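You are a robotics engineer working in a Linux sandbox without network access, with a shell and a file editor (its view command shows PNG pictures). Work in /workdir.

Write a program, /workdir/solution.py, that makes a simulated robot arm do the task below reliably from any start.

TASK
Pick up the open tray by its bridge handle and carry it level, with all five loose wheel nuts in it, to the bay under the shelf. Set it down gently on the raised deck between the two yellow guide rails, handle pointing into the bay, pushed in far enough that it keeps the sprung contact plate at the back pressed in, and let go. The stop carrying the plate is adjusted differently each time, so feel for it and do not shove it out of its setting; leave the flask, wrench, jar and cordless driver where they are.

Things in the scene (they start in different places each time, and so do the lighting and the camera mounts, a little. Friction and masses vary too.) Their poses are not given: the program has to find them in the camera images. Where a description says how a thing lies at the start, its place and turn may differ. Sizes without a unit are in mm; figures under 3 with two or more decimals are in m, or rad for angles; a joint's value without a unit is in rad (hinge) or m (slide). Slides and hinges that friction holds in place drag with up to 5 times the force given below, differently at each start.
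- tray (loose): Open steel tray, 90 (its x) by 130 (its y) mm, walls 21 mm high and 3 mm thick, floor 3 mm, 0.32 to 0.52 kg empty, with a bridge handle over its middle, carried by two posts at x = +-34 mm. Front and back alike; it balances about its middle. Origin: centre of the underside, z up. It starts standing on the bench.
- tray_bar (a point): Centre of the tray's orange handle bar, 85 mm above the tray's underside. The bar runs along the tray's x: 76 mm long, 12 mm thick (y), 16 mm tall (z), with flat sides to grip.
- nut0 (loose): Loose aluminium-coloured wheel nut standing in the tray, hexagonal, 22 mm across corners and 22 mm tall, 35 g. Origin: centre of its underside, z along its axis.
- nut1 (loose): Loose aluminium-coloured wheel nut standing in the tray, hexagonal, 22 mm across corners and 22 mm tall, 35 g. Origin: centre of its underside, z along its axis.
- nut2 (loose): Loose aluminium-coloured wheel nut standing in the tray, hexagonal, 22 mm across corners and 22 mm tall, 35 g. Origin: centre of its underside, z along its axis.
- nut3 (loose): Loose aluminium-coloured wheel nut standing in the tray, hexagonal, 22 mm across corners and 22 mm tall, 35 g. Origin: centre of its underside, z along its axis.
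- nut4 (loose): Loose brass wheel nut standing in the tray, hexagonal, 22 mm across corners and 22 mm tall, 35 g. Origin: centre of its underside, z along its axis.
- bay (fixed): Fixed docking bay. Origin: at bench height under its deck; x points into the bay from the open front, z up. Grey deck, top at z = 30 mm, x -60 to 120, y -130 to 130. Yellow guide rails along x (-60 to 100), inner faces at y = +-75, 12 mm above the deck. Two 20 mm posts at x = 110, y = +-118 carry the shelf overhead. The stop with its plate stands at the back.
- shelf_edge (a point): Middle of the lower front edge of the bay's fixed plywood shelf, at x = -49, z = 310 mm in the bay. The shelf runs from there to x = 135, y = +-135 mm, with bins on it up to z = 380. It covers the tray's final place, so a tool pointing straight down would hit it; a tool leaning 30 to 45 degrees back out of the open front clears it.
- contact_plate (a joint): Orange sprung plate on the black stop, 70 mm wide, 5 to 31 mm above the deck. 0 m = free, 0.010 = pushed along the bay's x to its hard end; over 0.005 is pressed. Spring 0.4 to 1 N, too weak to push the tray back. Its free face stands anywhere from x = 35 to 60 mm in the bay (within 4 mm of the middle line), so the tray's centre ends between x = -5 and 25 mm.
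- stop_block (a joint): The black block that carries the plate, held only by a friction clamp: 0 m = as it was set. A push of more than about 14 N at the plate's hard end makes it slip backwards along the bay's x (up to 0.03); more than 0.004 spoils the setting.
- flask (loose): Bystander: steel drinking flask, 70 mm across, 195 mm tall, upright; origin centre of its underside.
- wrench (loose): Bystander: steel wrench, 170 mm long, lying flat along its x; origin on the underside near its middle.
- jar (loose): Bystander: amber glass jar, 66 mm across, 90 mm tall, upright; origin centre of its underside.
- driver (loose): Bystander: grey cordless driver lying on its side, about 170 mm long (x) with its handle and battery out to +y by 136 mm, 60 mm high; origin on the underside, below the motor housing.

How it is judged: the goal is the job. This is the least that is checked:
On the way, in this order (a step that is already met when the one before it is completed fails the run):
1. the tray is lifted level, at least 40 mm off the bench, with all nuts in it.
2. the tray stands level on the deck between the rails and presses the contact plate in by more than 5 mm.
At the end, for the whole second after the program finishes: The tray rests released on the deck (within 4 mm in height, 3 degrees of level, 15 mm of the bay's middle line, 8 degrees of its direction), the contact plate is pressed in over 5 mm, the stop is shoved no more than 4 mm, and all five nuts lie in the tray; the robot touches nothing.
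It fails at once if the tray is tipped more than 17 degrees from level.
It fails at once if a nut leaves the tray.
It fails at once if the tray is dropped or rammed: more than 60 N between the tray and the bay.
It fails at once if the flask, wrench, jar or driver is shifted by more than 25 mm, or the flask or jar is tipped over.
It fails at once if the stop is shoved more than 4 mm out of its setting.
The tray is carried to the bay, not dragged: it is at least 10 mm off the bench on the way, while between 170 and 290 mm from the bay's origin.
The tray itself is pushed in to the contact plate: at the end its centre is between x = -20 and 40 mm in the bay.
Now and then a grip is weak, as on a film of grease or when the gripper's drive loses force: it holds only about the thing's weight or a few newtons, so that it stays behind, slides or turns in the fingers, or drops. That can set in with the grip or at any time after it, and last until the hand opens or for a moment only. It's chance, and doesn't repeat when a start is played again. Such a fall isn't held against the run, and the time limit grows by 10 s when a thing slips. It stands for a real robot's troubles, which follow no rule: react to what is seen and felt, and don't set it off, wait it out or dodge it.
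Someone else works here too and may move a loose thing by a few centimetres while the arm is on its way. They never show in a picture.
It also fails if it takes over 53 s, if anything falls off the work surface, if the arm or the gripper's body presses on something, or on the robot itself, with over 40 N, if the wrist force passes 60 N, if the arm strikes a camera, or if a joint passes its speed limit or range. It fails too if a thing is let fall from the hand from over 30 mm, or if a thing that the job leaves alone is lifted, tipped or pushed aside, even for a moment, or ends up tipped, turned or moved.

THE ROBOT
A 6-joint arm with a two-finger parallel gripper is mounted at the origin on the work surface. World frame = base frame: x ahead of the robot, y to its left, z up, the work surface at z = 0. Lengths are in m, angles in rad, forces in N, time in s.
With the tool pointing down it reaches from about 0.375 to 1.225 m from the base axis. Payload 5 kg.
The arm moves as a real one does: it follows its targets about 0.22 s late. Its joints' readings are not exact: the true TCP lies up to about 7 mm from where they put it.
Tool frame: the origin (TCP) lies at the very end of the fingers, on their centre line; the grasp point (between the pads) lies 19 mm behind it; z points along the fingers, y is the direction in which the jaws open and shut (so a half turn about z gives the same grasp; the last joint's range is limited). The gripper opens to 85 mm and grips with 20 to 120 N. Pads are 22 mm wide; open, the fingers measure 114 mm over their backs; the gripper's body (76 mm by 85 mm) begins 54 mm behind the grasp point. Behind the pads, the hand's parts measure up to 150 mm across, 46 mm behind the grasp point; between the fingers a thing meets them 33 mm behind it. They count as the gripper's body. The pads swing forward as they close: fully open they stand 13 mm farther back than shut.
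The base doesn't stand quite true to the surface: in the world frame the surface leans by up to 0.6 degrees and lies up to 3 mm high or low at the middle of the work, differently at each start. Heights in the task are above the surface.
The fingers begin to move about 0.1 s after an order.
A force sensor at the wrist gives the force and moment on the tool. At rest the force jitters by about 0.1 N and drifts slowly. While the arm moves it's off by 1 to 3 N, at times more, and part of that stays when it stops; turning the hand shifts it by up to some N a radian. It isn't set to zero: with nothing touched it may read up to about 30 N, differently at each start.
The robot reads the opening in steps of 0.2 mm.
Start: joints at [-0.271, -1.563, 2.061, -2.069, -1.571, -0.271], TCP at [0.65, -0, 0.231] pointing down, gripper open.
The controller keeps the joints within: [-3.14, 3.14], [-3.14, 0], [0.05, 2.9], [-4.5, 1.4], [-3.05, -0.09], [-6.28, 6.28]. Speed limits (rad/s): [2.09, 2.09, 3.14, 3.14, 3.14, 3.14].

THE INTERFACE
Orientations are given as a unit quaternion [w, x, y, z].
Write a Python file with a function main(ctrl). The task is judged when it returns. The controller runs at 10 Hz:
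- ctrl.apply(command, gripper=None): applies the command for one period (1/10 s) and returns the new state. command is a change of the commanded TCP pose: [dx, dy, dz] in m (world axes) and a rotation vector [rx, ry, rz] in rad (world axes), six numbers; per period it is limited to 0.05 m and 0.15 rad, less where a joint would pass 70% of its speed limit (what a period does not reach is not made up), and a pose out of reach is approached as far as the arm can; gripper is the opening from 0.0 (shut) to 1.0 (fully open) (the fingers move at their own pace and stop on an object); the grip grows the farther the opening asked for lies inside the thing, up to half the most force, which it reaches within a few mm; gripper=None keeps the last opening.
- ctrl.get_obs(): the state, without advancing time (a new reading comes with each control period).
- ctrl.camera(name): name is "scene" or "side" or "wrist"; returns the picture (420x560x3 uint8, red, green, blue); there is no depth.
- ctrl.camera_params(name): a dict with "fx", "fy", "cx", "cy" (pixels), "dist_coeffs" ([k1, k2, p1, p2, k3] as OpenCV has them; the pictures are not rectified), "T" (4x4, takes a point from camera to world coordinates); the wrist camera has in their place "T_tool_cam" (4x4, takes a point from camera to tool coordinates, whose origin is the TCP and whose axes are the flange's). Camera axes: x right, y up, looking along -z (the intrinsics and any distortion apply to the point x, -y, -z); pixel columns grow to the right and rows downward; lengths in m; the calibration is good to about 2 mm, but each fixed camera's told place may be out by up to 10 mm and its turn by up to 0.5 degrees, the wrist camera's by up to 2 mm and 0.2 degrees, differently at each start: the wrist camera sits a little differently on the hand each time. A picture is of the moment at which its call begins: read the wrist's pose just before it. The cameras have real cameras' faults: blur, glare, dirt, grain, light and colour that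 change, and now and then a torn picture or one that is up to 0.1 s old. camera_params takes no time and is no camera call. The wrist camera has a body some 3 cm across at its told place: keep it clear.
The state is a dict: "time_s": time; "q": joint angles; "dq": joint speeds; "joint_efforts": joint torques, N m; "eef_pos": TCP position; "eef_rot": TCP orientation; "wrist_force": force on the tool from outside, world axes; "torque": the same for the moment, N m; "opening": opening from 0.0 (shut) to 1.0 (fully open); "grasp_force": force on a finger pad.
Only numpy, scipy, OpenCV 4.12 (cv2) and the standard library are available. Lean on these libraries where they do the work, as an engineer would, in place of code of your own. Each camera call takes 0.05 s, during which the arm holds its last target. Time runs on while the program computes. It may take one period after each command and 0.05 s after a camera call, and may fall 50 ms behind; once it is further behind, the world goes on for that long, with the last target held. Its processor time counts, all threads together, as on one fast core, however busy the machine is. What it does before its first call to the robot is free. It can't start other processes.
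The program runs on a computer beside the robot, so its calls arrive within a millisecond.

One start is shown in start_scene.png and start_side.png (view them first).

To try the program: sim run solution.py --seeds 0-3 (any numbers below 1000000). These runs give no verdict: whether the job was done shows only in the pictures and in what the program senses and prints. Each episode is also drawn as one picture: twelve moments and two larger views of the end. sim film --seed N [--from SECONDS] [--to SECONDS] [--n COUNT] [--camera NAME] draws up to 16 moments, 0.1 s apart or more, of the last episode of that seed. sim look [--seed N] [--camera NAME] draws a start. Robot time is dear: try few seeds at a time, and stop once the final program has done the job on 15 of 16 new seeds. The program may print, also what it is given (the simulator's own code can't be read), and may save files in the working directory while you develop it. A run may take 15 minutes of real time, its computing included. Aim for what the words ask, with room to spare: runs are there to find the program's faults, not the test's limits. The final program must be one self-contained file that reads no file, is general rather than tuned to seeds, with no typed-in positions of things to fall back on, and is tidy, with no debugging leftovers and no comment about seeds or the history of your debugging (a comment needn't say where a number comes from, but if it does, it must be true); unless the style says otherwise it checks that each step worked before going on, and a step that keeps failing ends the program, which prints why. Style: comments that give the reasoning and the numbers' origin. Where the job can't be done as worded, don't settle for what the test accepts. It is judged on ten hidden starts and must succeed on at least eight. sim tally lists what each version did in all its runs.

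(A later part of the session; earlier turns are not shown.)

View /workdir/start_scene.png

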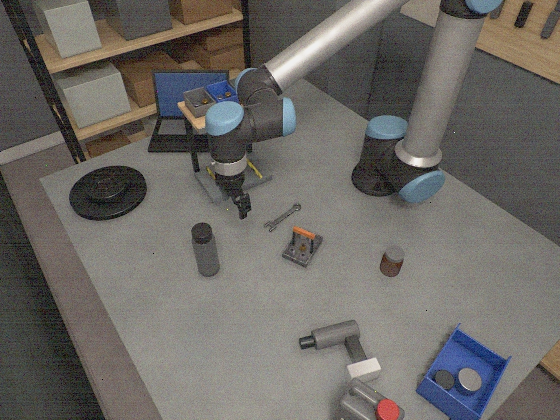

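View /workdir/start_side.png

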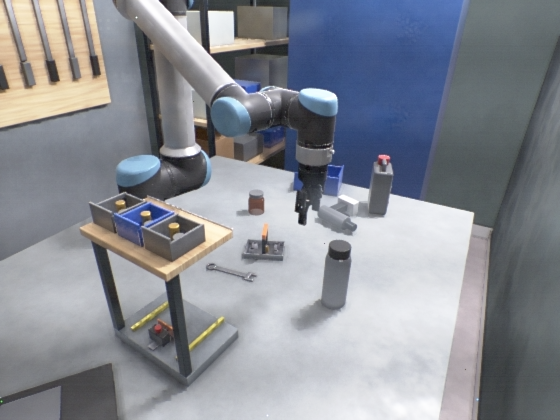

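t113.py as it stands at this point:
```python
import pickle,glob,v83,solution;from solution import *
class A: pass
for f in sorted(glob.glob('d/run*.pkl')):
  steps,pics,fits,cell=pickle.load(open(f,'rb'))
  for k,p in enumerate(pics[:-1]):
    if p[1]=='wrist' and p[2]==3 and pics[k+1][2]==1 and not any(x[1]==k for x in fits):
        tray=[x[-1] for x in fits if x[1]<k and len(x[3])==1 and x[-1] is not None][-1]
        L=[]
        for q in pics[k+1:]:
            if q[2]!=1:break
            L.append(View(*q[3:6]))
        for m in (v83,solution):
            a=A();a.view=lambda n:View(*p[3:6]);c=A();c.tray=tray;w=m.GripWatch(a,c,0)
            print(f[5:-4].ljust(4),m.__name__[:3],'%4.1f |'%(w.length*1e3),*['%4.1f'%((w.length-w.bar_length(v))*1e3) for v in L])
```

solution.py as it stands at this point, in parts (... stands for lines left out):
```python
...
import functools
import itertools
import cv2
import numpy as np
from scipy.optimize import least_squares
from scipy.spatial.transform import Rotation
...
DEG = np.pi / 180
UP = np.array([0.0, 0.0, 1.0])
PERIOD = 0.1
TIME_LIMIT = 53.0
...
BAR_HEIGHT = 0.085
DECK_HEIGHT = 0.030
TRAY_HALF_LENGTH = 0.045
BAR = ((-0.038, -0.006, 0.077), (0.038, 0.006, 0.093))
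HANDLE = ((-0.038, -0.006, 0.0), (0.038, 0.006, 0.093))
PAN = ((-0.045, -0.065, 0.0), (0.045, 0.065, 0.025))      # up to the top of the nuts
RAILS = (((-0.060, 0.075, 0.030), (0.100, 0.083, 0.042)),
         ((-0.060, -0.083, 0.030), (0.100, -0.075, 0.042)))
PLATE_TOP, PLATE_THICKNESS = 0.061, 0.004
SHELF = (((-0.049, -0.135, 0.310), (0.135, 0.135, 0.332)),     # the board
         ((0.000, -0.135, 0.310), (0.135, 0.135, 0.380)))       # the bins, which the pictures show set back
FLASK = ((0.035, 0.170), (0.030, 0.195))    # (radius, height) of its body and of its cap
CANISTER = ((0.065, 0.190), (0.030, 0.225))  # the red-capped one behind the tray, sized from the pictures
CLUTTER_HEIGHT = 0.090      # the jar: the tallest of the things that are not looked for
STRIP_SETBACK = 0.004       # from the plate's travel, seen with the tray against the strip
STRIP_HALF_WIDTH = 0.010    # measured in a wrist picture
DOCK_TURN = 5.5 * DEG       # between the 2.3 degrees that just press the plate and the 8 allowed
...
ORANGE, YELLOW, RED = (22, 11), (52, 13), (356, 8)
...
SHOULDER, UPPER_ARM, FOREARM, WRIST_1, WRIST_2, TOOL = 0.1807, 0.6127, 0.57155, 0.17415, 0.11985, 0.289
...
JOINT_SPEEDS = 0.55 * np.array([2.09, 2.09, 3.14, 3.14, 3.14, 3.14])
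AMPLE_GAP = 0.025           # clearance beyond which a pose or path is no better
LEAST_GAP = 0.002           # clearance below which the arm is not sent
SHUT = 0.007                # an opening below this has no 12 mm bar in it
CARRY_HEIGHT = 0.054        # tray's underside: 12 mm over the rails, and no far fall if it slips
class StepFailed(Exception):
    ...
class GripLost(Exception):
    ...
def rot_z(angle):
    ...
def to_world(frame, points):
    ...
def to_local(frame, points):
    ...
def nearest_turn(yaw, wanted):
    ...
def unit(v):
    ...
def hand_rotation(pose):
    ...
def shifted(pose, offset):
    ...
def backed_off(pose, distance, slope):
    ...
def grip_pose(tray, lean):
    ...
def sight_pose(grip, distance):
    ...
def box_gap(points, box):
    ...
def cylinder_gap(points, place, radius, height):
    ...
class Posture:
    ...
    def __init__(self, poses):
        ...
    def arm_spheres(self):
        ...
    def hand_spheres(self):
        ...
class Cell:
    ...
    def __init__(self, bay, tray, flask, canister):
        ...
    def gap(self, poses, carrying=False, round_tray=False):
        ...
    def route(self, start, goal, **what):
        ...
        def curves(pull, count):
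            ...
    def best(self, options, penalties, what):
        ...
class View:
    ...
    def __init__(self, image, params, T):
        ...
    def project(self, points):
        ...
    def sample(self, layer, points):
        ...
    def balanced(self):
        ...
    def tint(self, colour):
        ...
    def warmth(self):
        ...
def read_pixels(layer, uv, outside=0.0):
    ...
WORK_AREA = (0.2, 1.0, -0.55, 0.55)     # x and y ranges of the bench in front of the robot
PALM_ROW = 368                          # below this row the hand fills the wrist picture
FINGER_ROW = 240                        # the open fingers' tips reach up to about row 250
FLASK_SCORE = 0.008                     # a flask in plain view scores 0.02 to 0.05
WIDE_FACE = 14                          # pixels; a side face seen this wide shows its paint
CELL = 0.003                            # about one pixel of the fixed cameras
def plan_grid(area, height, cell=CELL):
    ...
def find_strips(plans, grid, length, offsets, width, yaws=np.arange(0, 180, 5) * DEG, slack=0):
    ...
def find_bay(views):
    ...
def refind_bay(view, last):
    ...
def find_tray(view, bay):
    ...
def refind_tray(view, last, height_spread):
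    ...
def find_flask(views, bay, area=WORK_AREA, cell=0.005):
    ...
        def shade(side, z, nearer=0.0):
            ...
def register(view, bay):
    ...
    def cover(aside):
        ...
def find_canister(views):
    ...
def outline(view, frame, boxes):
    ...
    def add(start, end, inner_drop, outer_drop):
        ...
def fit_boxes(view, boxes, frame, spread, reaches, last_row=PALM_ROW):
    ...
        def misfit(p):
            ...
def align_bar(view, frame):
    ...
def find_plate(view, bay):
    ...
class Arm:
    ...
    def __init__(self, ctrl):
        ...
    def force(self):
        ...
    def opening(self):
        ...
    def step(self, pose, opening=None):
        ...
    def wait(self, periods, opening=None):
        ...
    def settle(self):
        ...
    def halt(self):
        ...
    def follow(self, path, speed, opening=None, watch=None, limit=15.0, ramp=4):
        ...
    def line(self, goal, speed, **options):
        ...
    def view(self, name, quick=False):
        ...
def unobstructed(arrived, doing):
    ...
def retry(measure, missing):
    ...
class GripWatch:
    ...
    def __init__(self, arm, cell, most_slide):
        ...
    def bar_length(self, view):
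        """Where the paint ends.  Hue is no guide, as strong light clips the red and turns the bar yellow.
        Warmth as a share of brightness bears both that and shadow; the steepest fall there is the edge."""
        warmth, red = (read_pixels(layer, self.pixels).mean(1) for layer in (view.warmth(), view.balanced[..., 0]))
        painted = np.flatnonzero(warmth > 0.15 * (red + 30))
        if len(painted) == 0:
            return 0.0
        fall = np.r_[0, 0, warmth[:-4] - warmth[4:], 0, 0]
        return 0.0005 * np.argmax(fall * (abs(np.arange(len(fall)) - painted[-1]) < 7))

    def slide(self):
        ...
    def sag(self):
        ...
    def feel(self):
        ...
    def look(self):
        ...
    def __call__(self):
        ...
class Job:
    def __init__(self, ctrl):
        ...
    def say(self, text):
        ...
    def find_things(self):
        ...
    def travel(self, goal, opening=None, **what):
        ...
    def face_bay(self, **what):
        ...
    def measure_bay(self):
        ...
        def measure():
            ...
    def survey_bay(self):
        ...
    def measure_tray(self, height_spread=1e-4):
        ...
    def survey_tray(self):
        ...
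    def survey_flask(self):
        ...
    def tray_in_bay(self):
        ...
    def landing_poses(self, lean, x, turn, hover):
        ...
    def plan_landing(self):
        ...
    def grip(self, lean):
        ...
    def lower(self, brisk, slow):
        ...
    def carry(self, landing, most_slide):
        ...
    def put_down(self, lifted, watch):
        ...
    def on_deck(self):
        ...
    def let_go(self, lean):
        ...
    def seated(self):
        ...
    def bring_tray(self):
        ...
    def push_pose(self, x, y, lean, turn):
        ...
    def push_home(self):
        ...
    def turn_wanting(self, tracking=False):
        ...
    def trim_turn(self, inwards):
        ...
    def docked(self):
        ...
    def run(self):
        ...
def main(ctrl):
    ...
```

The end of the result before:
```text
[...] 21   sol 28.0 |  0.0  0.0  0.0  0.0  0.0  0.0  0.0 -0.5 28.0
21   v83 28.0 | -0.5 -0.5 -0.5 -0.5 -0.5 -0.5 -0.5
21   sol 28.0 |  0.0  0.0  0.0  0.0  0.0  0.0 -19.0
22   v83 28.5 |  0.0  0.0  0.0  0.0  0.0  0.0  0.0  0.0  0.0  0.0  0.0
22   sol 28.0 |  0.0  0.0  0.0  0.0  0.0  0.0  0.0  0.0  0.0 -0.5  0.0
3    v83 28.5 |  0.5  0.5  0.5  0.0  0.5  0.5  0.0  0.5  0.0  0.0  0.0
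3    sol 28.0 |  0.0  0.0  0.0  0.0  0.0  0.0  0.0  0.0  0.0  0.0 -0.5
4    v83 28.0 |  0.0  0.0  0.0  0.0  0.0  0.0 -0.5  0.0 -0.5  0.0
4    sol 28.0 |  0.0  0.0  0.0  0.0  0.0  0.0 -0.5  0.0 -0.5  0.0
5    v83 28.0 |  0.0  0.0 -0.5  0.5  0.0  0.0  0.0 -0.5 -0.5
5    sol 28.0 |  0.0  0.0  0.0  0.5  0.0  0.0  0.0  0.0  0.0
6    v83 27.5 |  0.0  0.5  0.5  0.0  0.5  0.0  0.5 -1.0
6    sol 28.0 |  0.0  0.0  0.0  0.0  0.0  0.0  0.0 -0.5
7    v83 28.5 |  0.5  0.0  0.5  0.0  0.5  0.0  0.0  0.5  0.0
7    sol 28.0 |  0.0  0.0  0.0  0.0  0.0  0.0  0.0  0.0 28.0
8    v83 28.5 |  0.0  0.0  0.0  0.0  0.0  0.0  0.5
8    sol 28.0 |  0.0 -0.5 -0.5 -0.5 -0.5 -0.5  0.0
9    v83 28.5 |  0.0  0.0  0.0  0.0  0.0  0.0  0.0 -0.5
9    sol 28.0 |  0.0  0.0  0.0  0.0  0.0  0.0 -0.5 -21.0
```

```bash
cd /workdir && python3 - <<'EOF'
s=open('solution.py').read()
def rep(a,b):
    global s
    assert s.count(a)==1,(s.count(a),a)
    s=s.replace(a,b)
rep("""        painted = np.flatnonzero(warmth > 0.15 * (red + 30))
        if len(painted) == 0:
            return 0.0
        fall = np.r_[0, 0, warmth[:-4] - warmth[4:], 0, 0]
        return 0.0005 * np.argmax(fall * (abs(np.arange(len(fall)) - painted[-1]) < 7))
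""","""        end = np.argmin(np.r_[warmth > 0.15 * (red + 30), False])
        fall = np.r_[0, 0, warmth[:-4] - warmth[4:], 0, 0]
        return 0.0005 * np.argmax(np.where(abs(np.arange(len(fall)) - end) < 7, fall, -np.inf))
""")
rep('"""Where the paint ends.  Hue is no guide, as strong light clips the red and turns the bar yellow.','"""Where the paint first ends.  Hue is no guide, as strong light clips the red and turns the bar yellow.')
open('solution.py','w').write(s)
EOF
python3 t113.py | grep " sol "; awk 'length>120{print FNR": "length}' solution.py; grep -n "tint(" solution.py
```

```text
0    sol 28.0 |  0.0  0.0  0.0  0.0  0.0  0.0  0.0 -0.5
1    sol 28.0 |  0.0  0.0  0.0  0.0  0.0  0.0  0.0  0.0 -0.5
10   sol 28.0 |  3.0
10   sol 28.0 |  0.0 -0.5 -1.0 -1.0 -1.0 -0.5 -0.5 -1.0 -1.0
11   sol 28.0 |  0.0  0.0  0.0  0.0  0.0  0.0  0.0  0.0  0.0  0.0 -0.5
110  sol 28.0 |  0.0  0.0  0.0  0.0  0.0  0.0 -0.5 -0.5 -0.5  0.0
115  sol 28.0 |  0.0  0.0  0.0  0.0  0.0  0.0 -0.5  0.0 -0.5
12   sol 28.0 |  3.0  3.0  3.0  3.0  3.0  3.0  2.5  2.5  3.0  3.0
13   sol 28.0 |  0.0  0.0  0.0  0.0  0.0  0.0 -0.5 -0.5 -0.5  0.0
14   sol 28.0 |  0.0  0.0  0.0  0.0  0.0 -0.5 -0.5 -0.5
15   sol 28.0 |  0.0  0.0  0.0  0.0  0.0  0.0 -0.5  0.0
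16   sol 28.0 |  0.0  0.0  0.0  0.0  0.0 -0.5 -0.5  0.0
17   sol 28.0 |  0.0  0.0  0.0  0.0  0.0  0.0 -0.5 -0.5 -0.5 -0.5
19   sol 27.5 |  0.0  0.0  0.0  0.0  0.0  0.0  0.0  0.0
19   sol 28.0 |  0.0  0.0  0.0  0.0  0.0
2    sol 28.0 |  0.0  0.0  0.0  0.0  0.0  0.0  0.0  0.0
202  sol 28.0 |  0.0  0.0  0.0  4.5  4.5  4.5
202  sol 28.0 |  0.0  0.0  0.0  0.0  0.0  0.0  0.0  0.0  0.0 -0.5 -0.5  0.0
202  sol 28.5 |  0.0  0.5  0.5  0.5  0.5  0.5
202  sol 28.5 |  0.0  0.5  0.5  0.5
207  sol 28.0 |  3.0  3.0  3.0
207  sol 28.0 |  0.0  0.0  0.0  0.0 -0.5 -1.0  0.0  0.0
21   sol 28.0 |  0.0  0.0  0.0  0.0  0.0  0.0  0.0 -0.5 26.5
21   sol 28.0 |  0.0  0.0  0.0  0.0  0.0  0.0 -0.5
22   sol 28.0 |  0.0  0.0  0.0  0.0  0.0  0.0  0.0  0.0  0.0 -0.5  0.0
3    sol 28.0 |  0.0  0.0  0.0  0.0  0.0  0.0  0.0  0.0  0.0  0.0 -0.5
4    sol 28.0 |  0.0  0.0  0.0  0.0  0.0  0.0 -0.5  0.0 -0.5  0.0
5    sol 28.0 |  0.0  0.0  0.0  0.5  0.0  0.0  0.0  0.0  0.0
6    sol 28.0 |  0.0  0.0  0.0  0.0  0.0  0.0  0.0 -0.5
7    sol 28.0 |  0.0  0.0  0.0  0.0  0.0  0.0  0.0  0.0  0.0
8    sol 28.0 |  0.0 -0.5 -0.5 -0.5 -0.5 -0.5  0.0
9    sol 28.0 |  0.0  0.0  0.0  0.0  0.0  0.0 -0.5 -0.5
266:    def tint(self, colour):
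321:    plans = [np.minimum(view.sample(view.tint(YELLOW), grid), 0.3) for view in views]
332:    score, centre, yaw = find_strips([np.minimum(view.sample(view.tint(YELLOW), grid), 0.3)], grid,
344:    plan = view.sample(view.tint(ORANGE), grid)
354:    score, centre, yaw = find_strips([view.sample(view.tint(ORANGE), grid)], grid, 0.076, (0,), 0.009,
398:    yellow = np.minimum(view.tint(YELLOW), 0.3)
414:    red = np.min([cv2.blur(view.sample(view.tint(RED), grid), (7, 7)) for view in views], axis=0)
489:    orange = view.tint(ORANGE)
```

```bash
cd /workdir && cat > t114.py <<'EOF'
import pickle,glob,sys;from solution import *
res={}
for f in sorted(glob.glob('d/run*.pkl')):
  steps,pics,fits,cell=pickle.load(open(f,'rb'))
  for t,k,_,boxes,fr,sp,a,r in fits:
    if len(boxes)!=1 or r is None or pics[k][2]!=3: continue
    p=pics[k];v=View(*p[3:6]);c=np.median(v.sample(v.rgb,to_world(r,np.array([[(x,0,.093) for x in np.linspace(.01,.03,9)]])))[0],0)
    for G in (0,195,215,230):   # the green the bar's top reaches
        g=G/c[1] if G else 1
        if G and g>1.6: continue
        w=View(np.clip(p[3]*g,0,255),p[4],p[5])
        if a[0]==(8,4): kind='align';q=fit_boxes(w,[BAR],align_bar(w,r+[.004,-.003,0,0]),sp,(8,4))
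        else: kind='refind';q=refind_tray(w,r+[.004,-.003,0,0],sp[2])
        e=None if q is None else np.linalg.norm(q[:3]-r[:3])*1e3
        res.setdefault((kind,G),[]).append(e)
    res.setdefault(('green',0),[]).append(c[1])
for k,L in sorted(res.items()):
    E=[e for e in L if e is not None];print(k,len(L),'none',len(L)-len(E),'>3mm',sum(e>3 for e in E),np.percentile(E,[50,90,99,100]).round(1))
EOF
python3 t114.py
```

```text
('align', 0) 8 none 1 >3mm 4 [ 3.2 15.7 21.2 21.8]
('align', 195) 6 none 1 >3mm 2 [2.8 3.6 3.7 3.7]
('align', 215) 5 none 1 >3mm 3 [3.8 4.  4.  4. ]
('align', 230) 5 none 1 >3mm 3 [3.7 4.  4.  4. ]
('green', 0) 201 none 0 >3mm 188 [138.5 184.3 232.3 241.6]
('refind', 0) 193 none 26 >3mm 8 [ 0.   0.1 41.4 74.1]
('refind', 195) 118 none 12 >3mm 3 [ 0.1  1.4  5.4 10.5]
('refind', 215) 103 none 14 >3mm 5 [ 0.3  1.7  7.3 10. ]
('refind', 230) 83 none 19 >3mm 4 [ 0.5  2.  20.4 43.3]
/workdir/t114.py:9: RuntimeWarning: divide by zero encountered in scalar divide
  g=G/c[1] if G else 1
```

```bash
cd /workdir && cat > t114.py <<'EOF'
import pickle,glob,sys;from solution import *
res={};T=[]
for f in sorted(glob.glob('d/run*.pkl')):
  steps,pics,fits,cell=pickle.load(open(f,'rb'))
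  for t,k,_,boxes,fr,sp,a,r in fits:
    if len(boxes)!=1 or r is None or pics[k][2]!=3 or a[0][0]!=28: continue
    p=pics[k];v=View(*p[3:6]);c=np.median(v.sample(v.rgb,to_world(r,np.array([[(x,0,.093) for x in np.linspace(.01,.03,9)]])))[0],0)
    if c[1]<20: continue
    q0=refind_tray(v,r+[.004,-.003,0,0],sp[2]); res.setdefault(0,[]).append(None if q0 is None else np.linalg.norm(q0[:3]-r[:3])*1e3)
    if c[1]>200: print(f,round(t,1),c.round(),res[0][-1])
    if q0 is None: continue
    for G in (200,220,235):
        g=G/c[1]
        if g>1.6 or g<1: continue
        im=np.clip(p[3]*g,0,255);q=refind_tray(View(im,p[4],p[5]),r+[.004,-.003,0,0],sp[2])
        e=None if q is None else np.linalg.norm(q[:3]-q0[:3])*1e3
        res.setdefault(G,[]).append(e)
        if G==220 and (e is None or e>3): T.append(cv2.resize(im[:,:,::-1].astype('u1'),None,fx=.6,fy=.6));print('bad',f,t,e)
for k,L in sorted(res.items()):
    E=[e for e in L if e is not None];print(k,len(L),'none',len(L)-len(E),'>3mm',sum(e>3 for e in E),np.percentile(E,[50,90,99,100]).round(1))
while len(T)%4:T.append(T[0]*0)
if T:cv2.imwrite('m0.png',np.vstack([np.hstack(T[i:i+4]) for i in range(0,len(T),4)]))
EOF
python3 t114.py
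```

```text
d/run0.pkl 5.4 [254. 214. 146.] 0.005133107369162501
d/run0.pkl 7.3 [255. 224. 169.] 0.1521032038372031
d/run0.pkl 8.5 [254. 210. 156.] 0.01788455534300614
d/run0.pkl 18.5 [254. 203. 141.] 0.09513309520461465
bad d/run10.pkl 25.9083 None
bad d/run115.pkl 19.875 None
bad d/run13.pkl 19.6917 None
bad d/run16.pkl 35.1583 6.94740616514931
bad d/run207.pkl 6.875 6.916590535905264
bad d/run207.pkl 17.925 6.615575752303494
bad d/run207.pkl 30.625 None
bad d/run3.pkl 27.6083 None
bad d/run4.pkl 20.9917 10.500458099088286
d/run4.pkl 28.2 [255. 242. 225.] None
bad d/run4.pkl 34.3917 9.955811833739505
bad d/run6.pkl 6.7583 6.4485953339666455
0 162 none 2 >3mm 3 [ 0.   0.1  6.2 10.5]
200 97 none 2 >3mm 2 [ 0.2  1.4  9.9 10.5]
220 87 none 5 >3mm 6 [ 0.4  2.1 10.1 10.5]
235 69 none 14 >3mm 7 [ 0.5  5.  19.8 32.2]
```

```bash
cd /workdir && md5sum solution.py; sim run solution.py --seeds 300-305 | sed 's/(forces smoothed[^)]*)//' | tee fin7.txt
```

```text
8d43bacf7f25bb6926a3f1dea47e1e9d  solution.py
seed 300: ran (33.93 s, 0.83 s of it while the program computed)
  peaks : {'wrist_N': 7.07, 'joint_speed': 0.43}
  printed:
      3.5 s  bay measured, plate at x = 48.7 mm
      5.6 s  lean 56 deg, landing at x = -22 mm, turned 5.5 deg
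     11.4 s  tray lifted, 8.2 N
     18.1 s  tray set down, +0.6 mm from the expected height
     19.7 s  pushing with lean 46 deg, turned 0 deg
     27.6 s  stop felt +6.1 mm from where it was seen
     32.5 s  plate pressed 6.8 mm, tray -1.7 mm off the middle, turned 5.7 deg
    done: the tray is docked
seed 301: ran (52.15 s, 0.85 s of it while the program computed)
  peaks : {'wrist_N': 8.89, 'joint_speed': 0.46}
  printed:
      3.1 s  bay measured, plate at x = 36.1 mm
      5.0 s  lean 52 deg, landing at x = -22 mm, turned 5.5 deg
     10.4 s  the tray slid in the fingers
     13.3 s  lean 52 deg, landing at x = -22 mm, turned 5.5 deg
     22.2 s  the tray slid in the fingers
     25.1 s  lean 52 deg, landing at x = -22 mm, turned 5.5 deg
     30.7 s  tray lifted, 8.0 N
     37.1 s  tray set down, -0.3 mm from the expected height
     38.8 s  pushing with lean 46 deg, turned 0 deg
     45.9 s  stop felt +5.2 mm from where it was seen
     50.7 s  plate pressed 7.0 mm, tray +0.7 mm off the middle, turned 5.4 deg
    done: the tray is docked
seed 302: ran (36.33 s, 0.88 s of it while the program computed)
  peaks : {'wrist_N': 7.41, 'joint_speed': 0.43}
  printed:
      3.4 s  bay measured, plate at x = 57.0 mm
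      5.4 s  lean 52 deg, landing at x = -22 mm, turned 5.5 deg
     11.7 s  tray lifted, 6.6 N
     18.3 s  tray set down, +1.0 mm from the expected height
     19.9 s  pushing with lean 46 deg, turned 0 deg
     28.0 s  stop felt +6.7 mm from where it was seen
     28.1 s  trimming the tray's turn by -1.0 deg
     34.9 s  plate pressed 6.9 mm, tray -0.2 mm off the middle, turned 5.5 deg
    done: the tray is docked
seed 303: ran (46.65 s, 0.85 s of it while the program computed)
  peaks : {'wrist_N': 8.64, 'joint_speed': 0.44}
  printed:
      3.5 s  bay measured, plate at x = 40.5 mm
      5.1 s  lean 60 deg, landing at x = -22 mm, turned 5.5 deg
     11.1 s  tray lifted, 7.0 N
     16.9 s  tray set down, +0.7 mm from the expected height
     18.4 s  pushing with lean 46 deg, turned 0 deg
     25.1 s  stop felt +3.7 mm from where it was seen
     25.2 s  trimming the tray's turn by +1.5 deg
     34.5 s  plate pressed 5.2 mm, tray -0.7 mm off the middle, turned 4.4 deg
     34.5 s  pushing with lean 46 deg, turned 0 deg
     40.4 s  stop felt +3.7 mm from where it was seen
     45.2 s  plate pressed 5.3 mm, tray -0.8 mm off the middle, turned 3.7 deg
    done: the tray is docked
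seed 304: ran (35.96 s, 0.86 s of it while the program computed)
  peaks : {'wrist_N': 11.98, 'joint_speed': 0.44}
  printed:
      3.4 s  bay measured, plate at x = 44.4 mm
      5.3 s  lean 52 deg, landing at x = -22 mm, turned 5.5 deg
     11.0 s  tray lifted, 8.4 N
     17.5 s  tray set down, +0.6 mm from the expected height
     19.1 s  pushing with lean 46 deg, turned 0 deg
     26.1 s  stop felt +3.1 mm from where it was seen
     26.2 s  trimming the tray's turn by +2.3 deg
     34.5 s  plate pressed 5.9 mm, tray +0.3 mm off the middle, turned 5.0 deg
    done: the tray is docked
seed 305: ran (21.82 s, 0.78 s of it while the program computed)
  peaks : {'wrist_N': 6.65, 'joint_speed': 0.45}
  printed:
      3.4 s  bay measured, plate at x = 37.8 mm
      5.5 s  lean 48 deg, landing at x = -32 mm, turned 5.5 deg
     11.7 s  tray lifted, 7.2 N
     18.5 s  tray set down, +1.1 mm from the expected height
    stopped: could not find the handle from the wrist
seed 300 drawn, picture: /workdir/pics/film_97_300.png
seed 301 drawn, picture: /workdir/pics/film_97_301.png
seed 302 drawn, picture: /workdir/pics/film_97_302.png
seed 303 drawn, picture: /workdir/pics/film_97_303.png
seed 304 drawn, picture: /workdir/pics/film_97_304.png
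seed 305 drawn, picture: /workdir/pics/film_97_305.png
6 run
```

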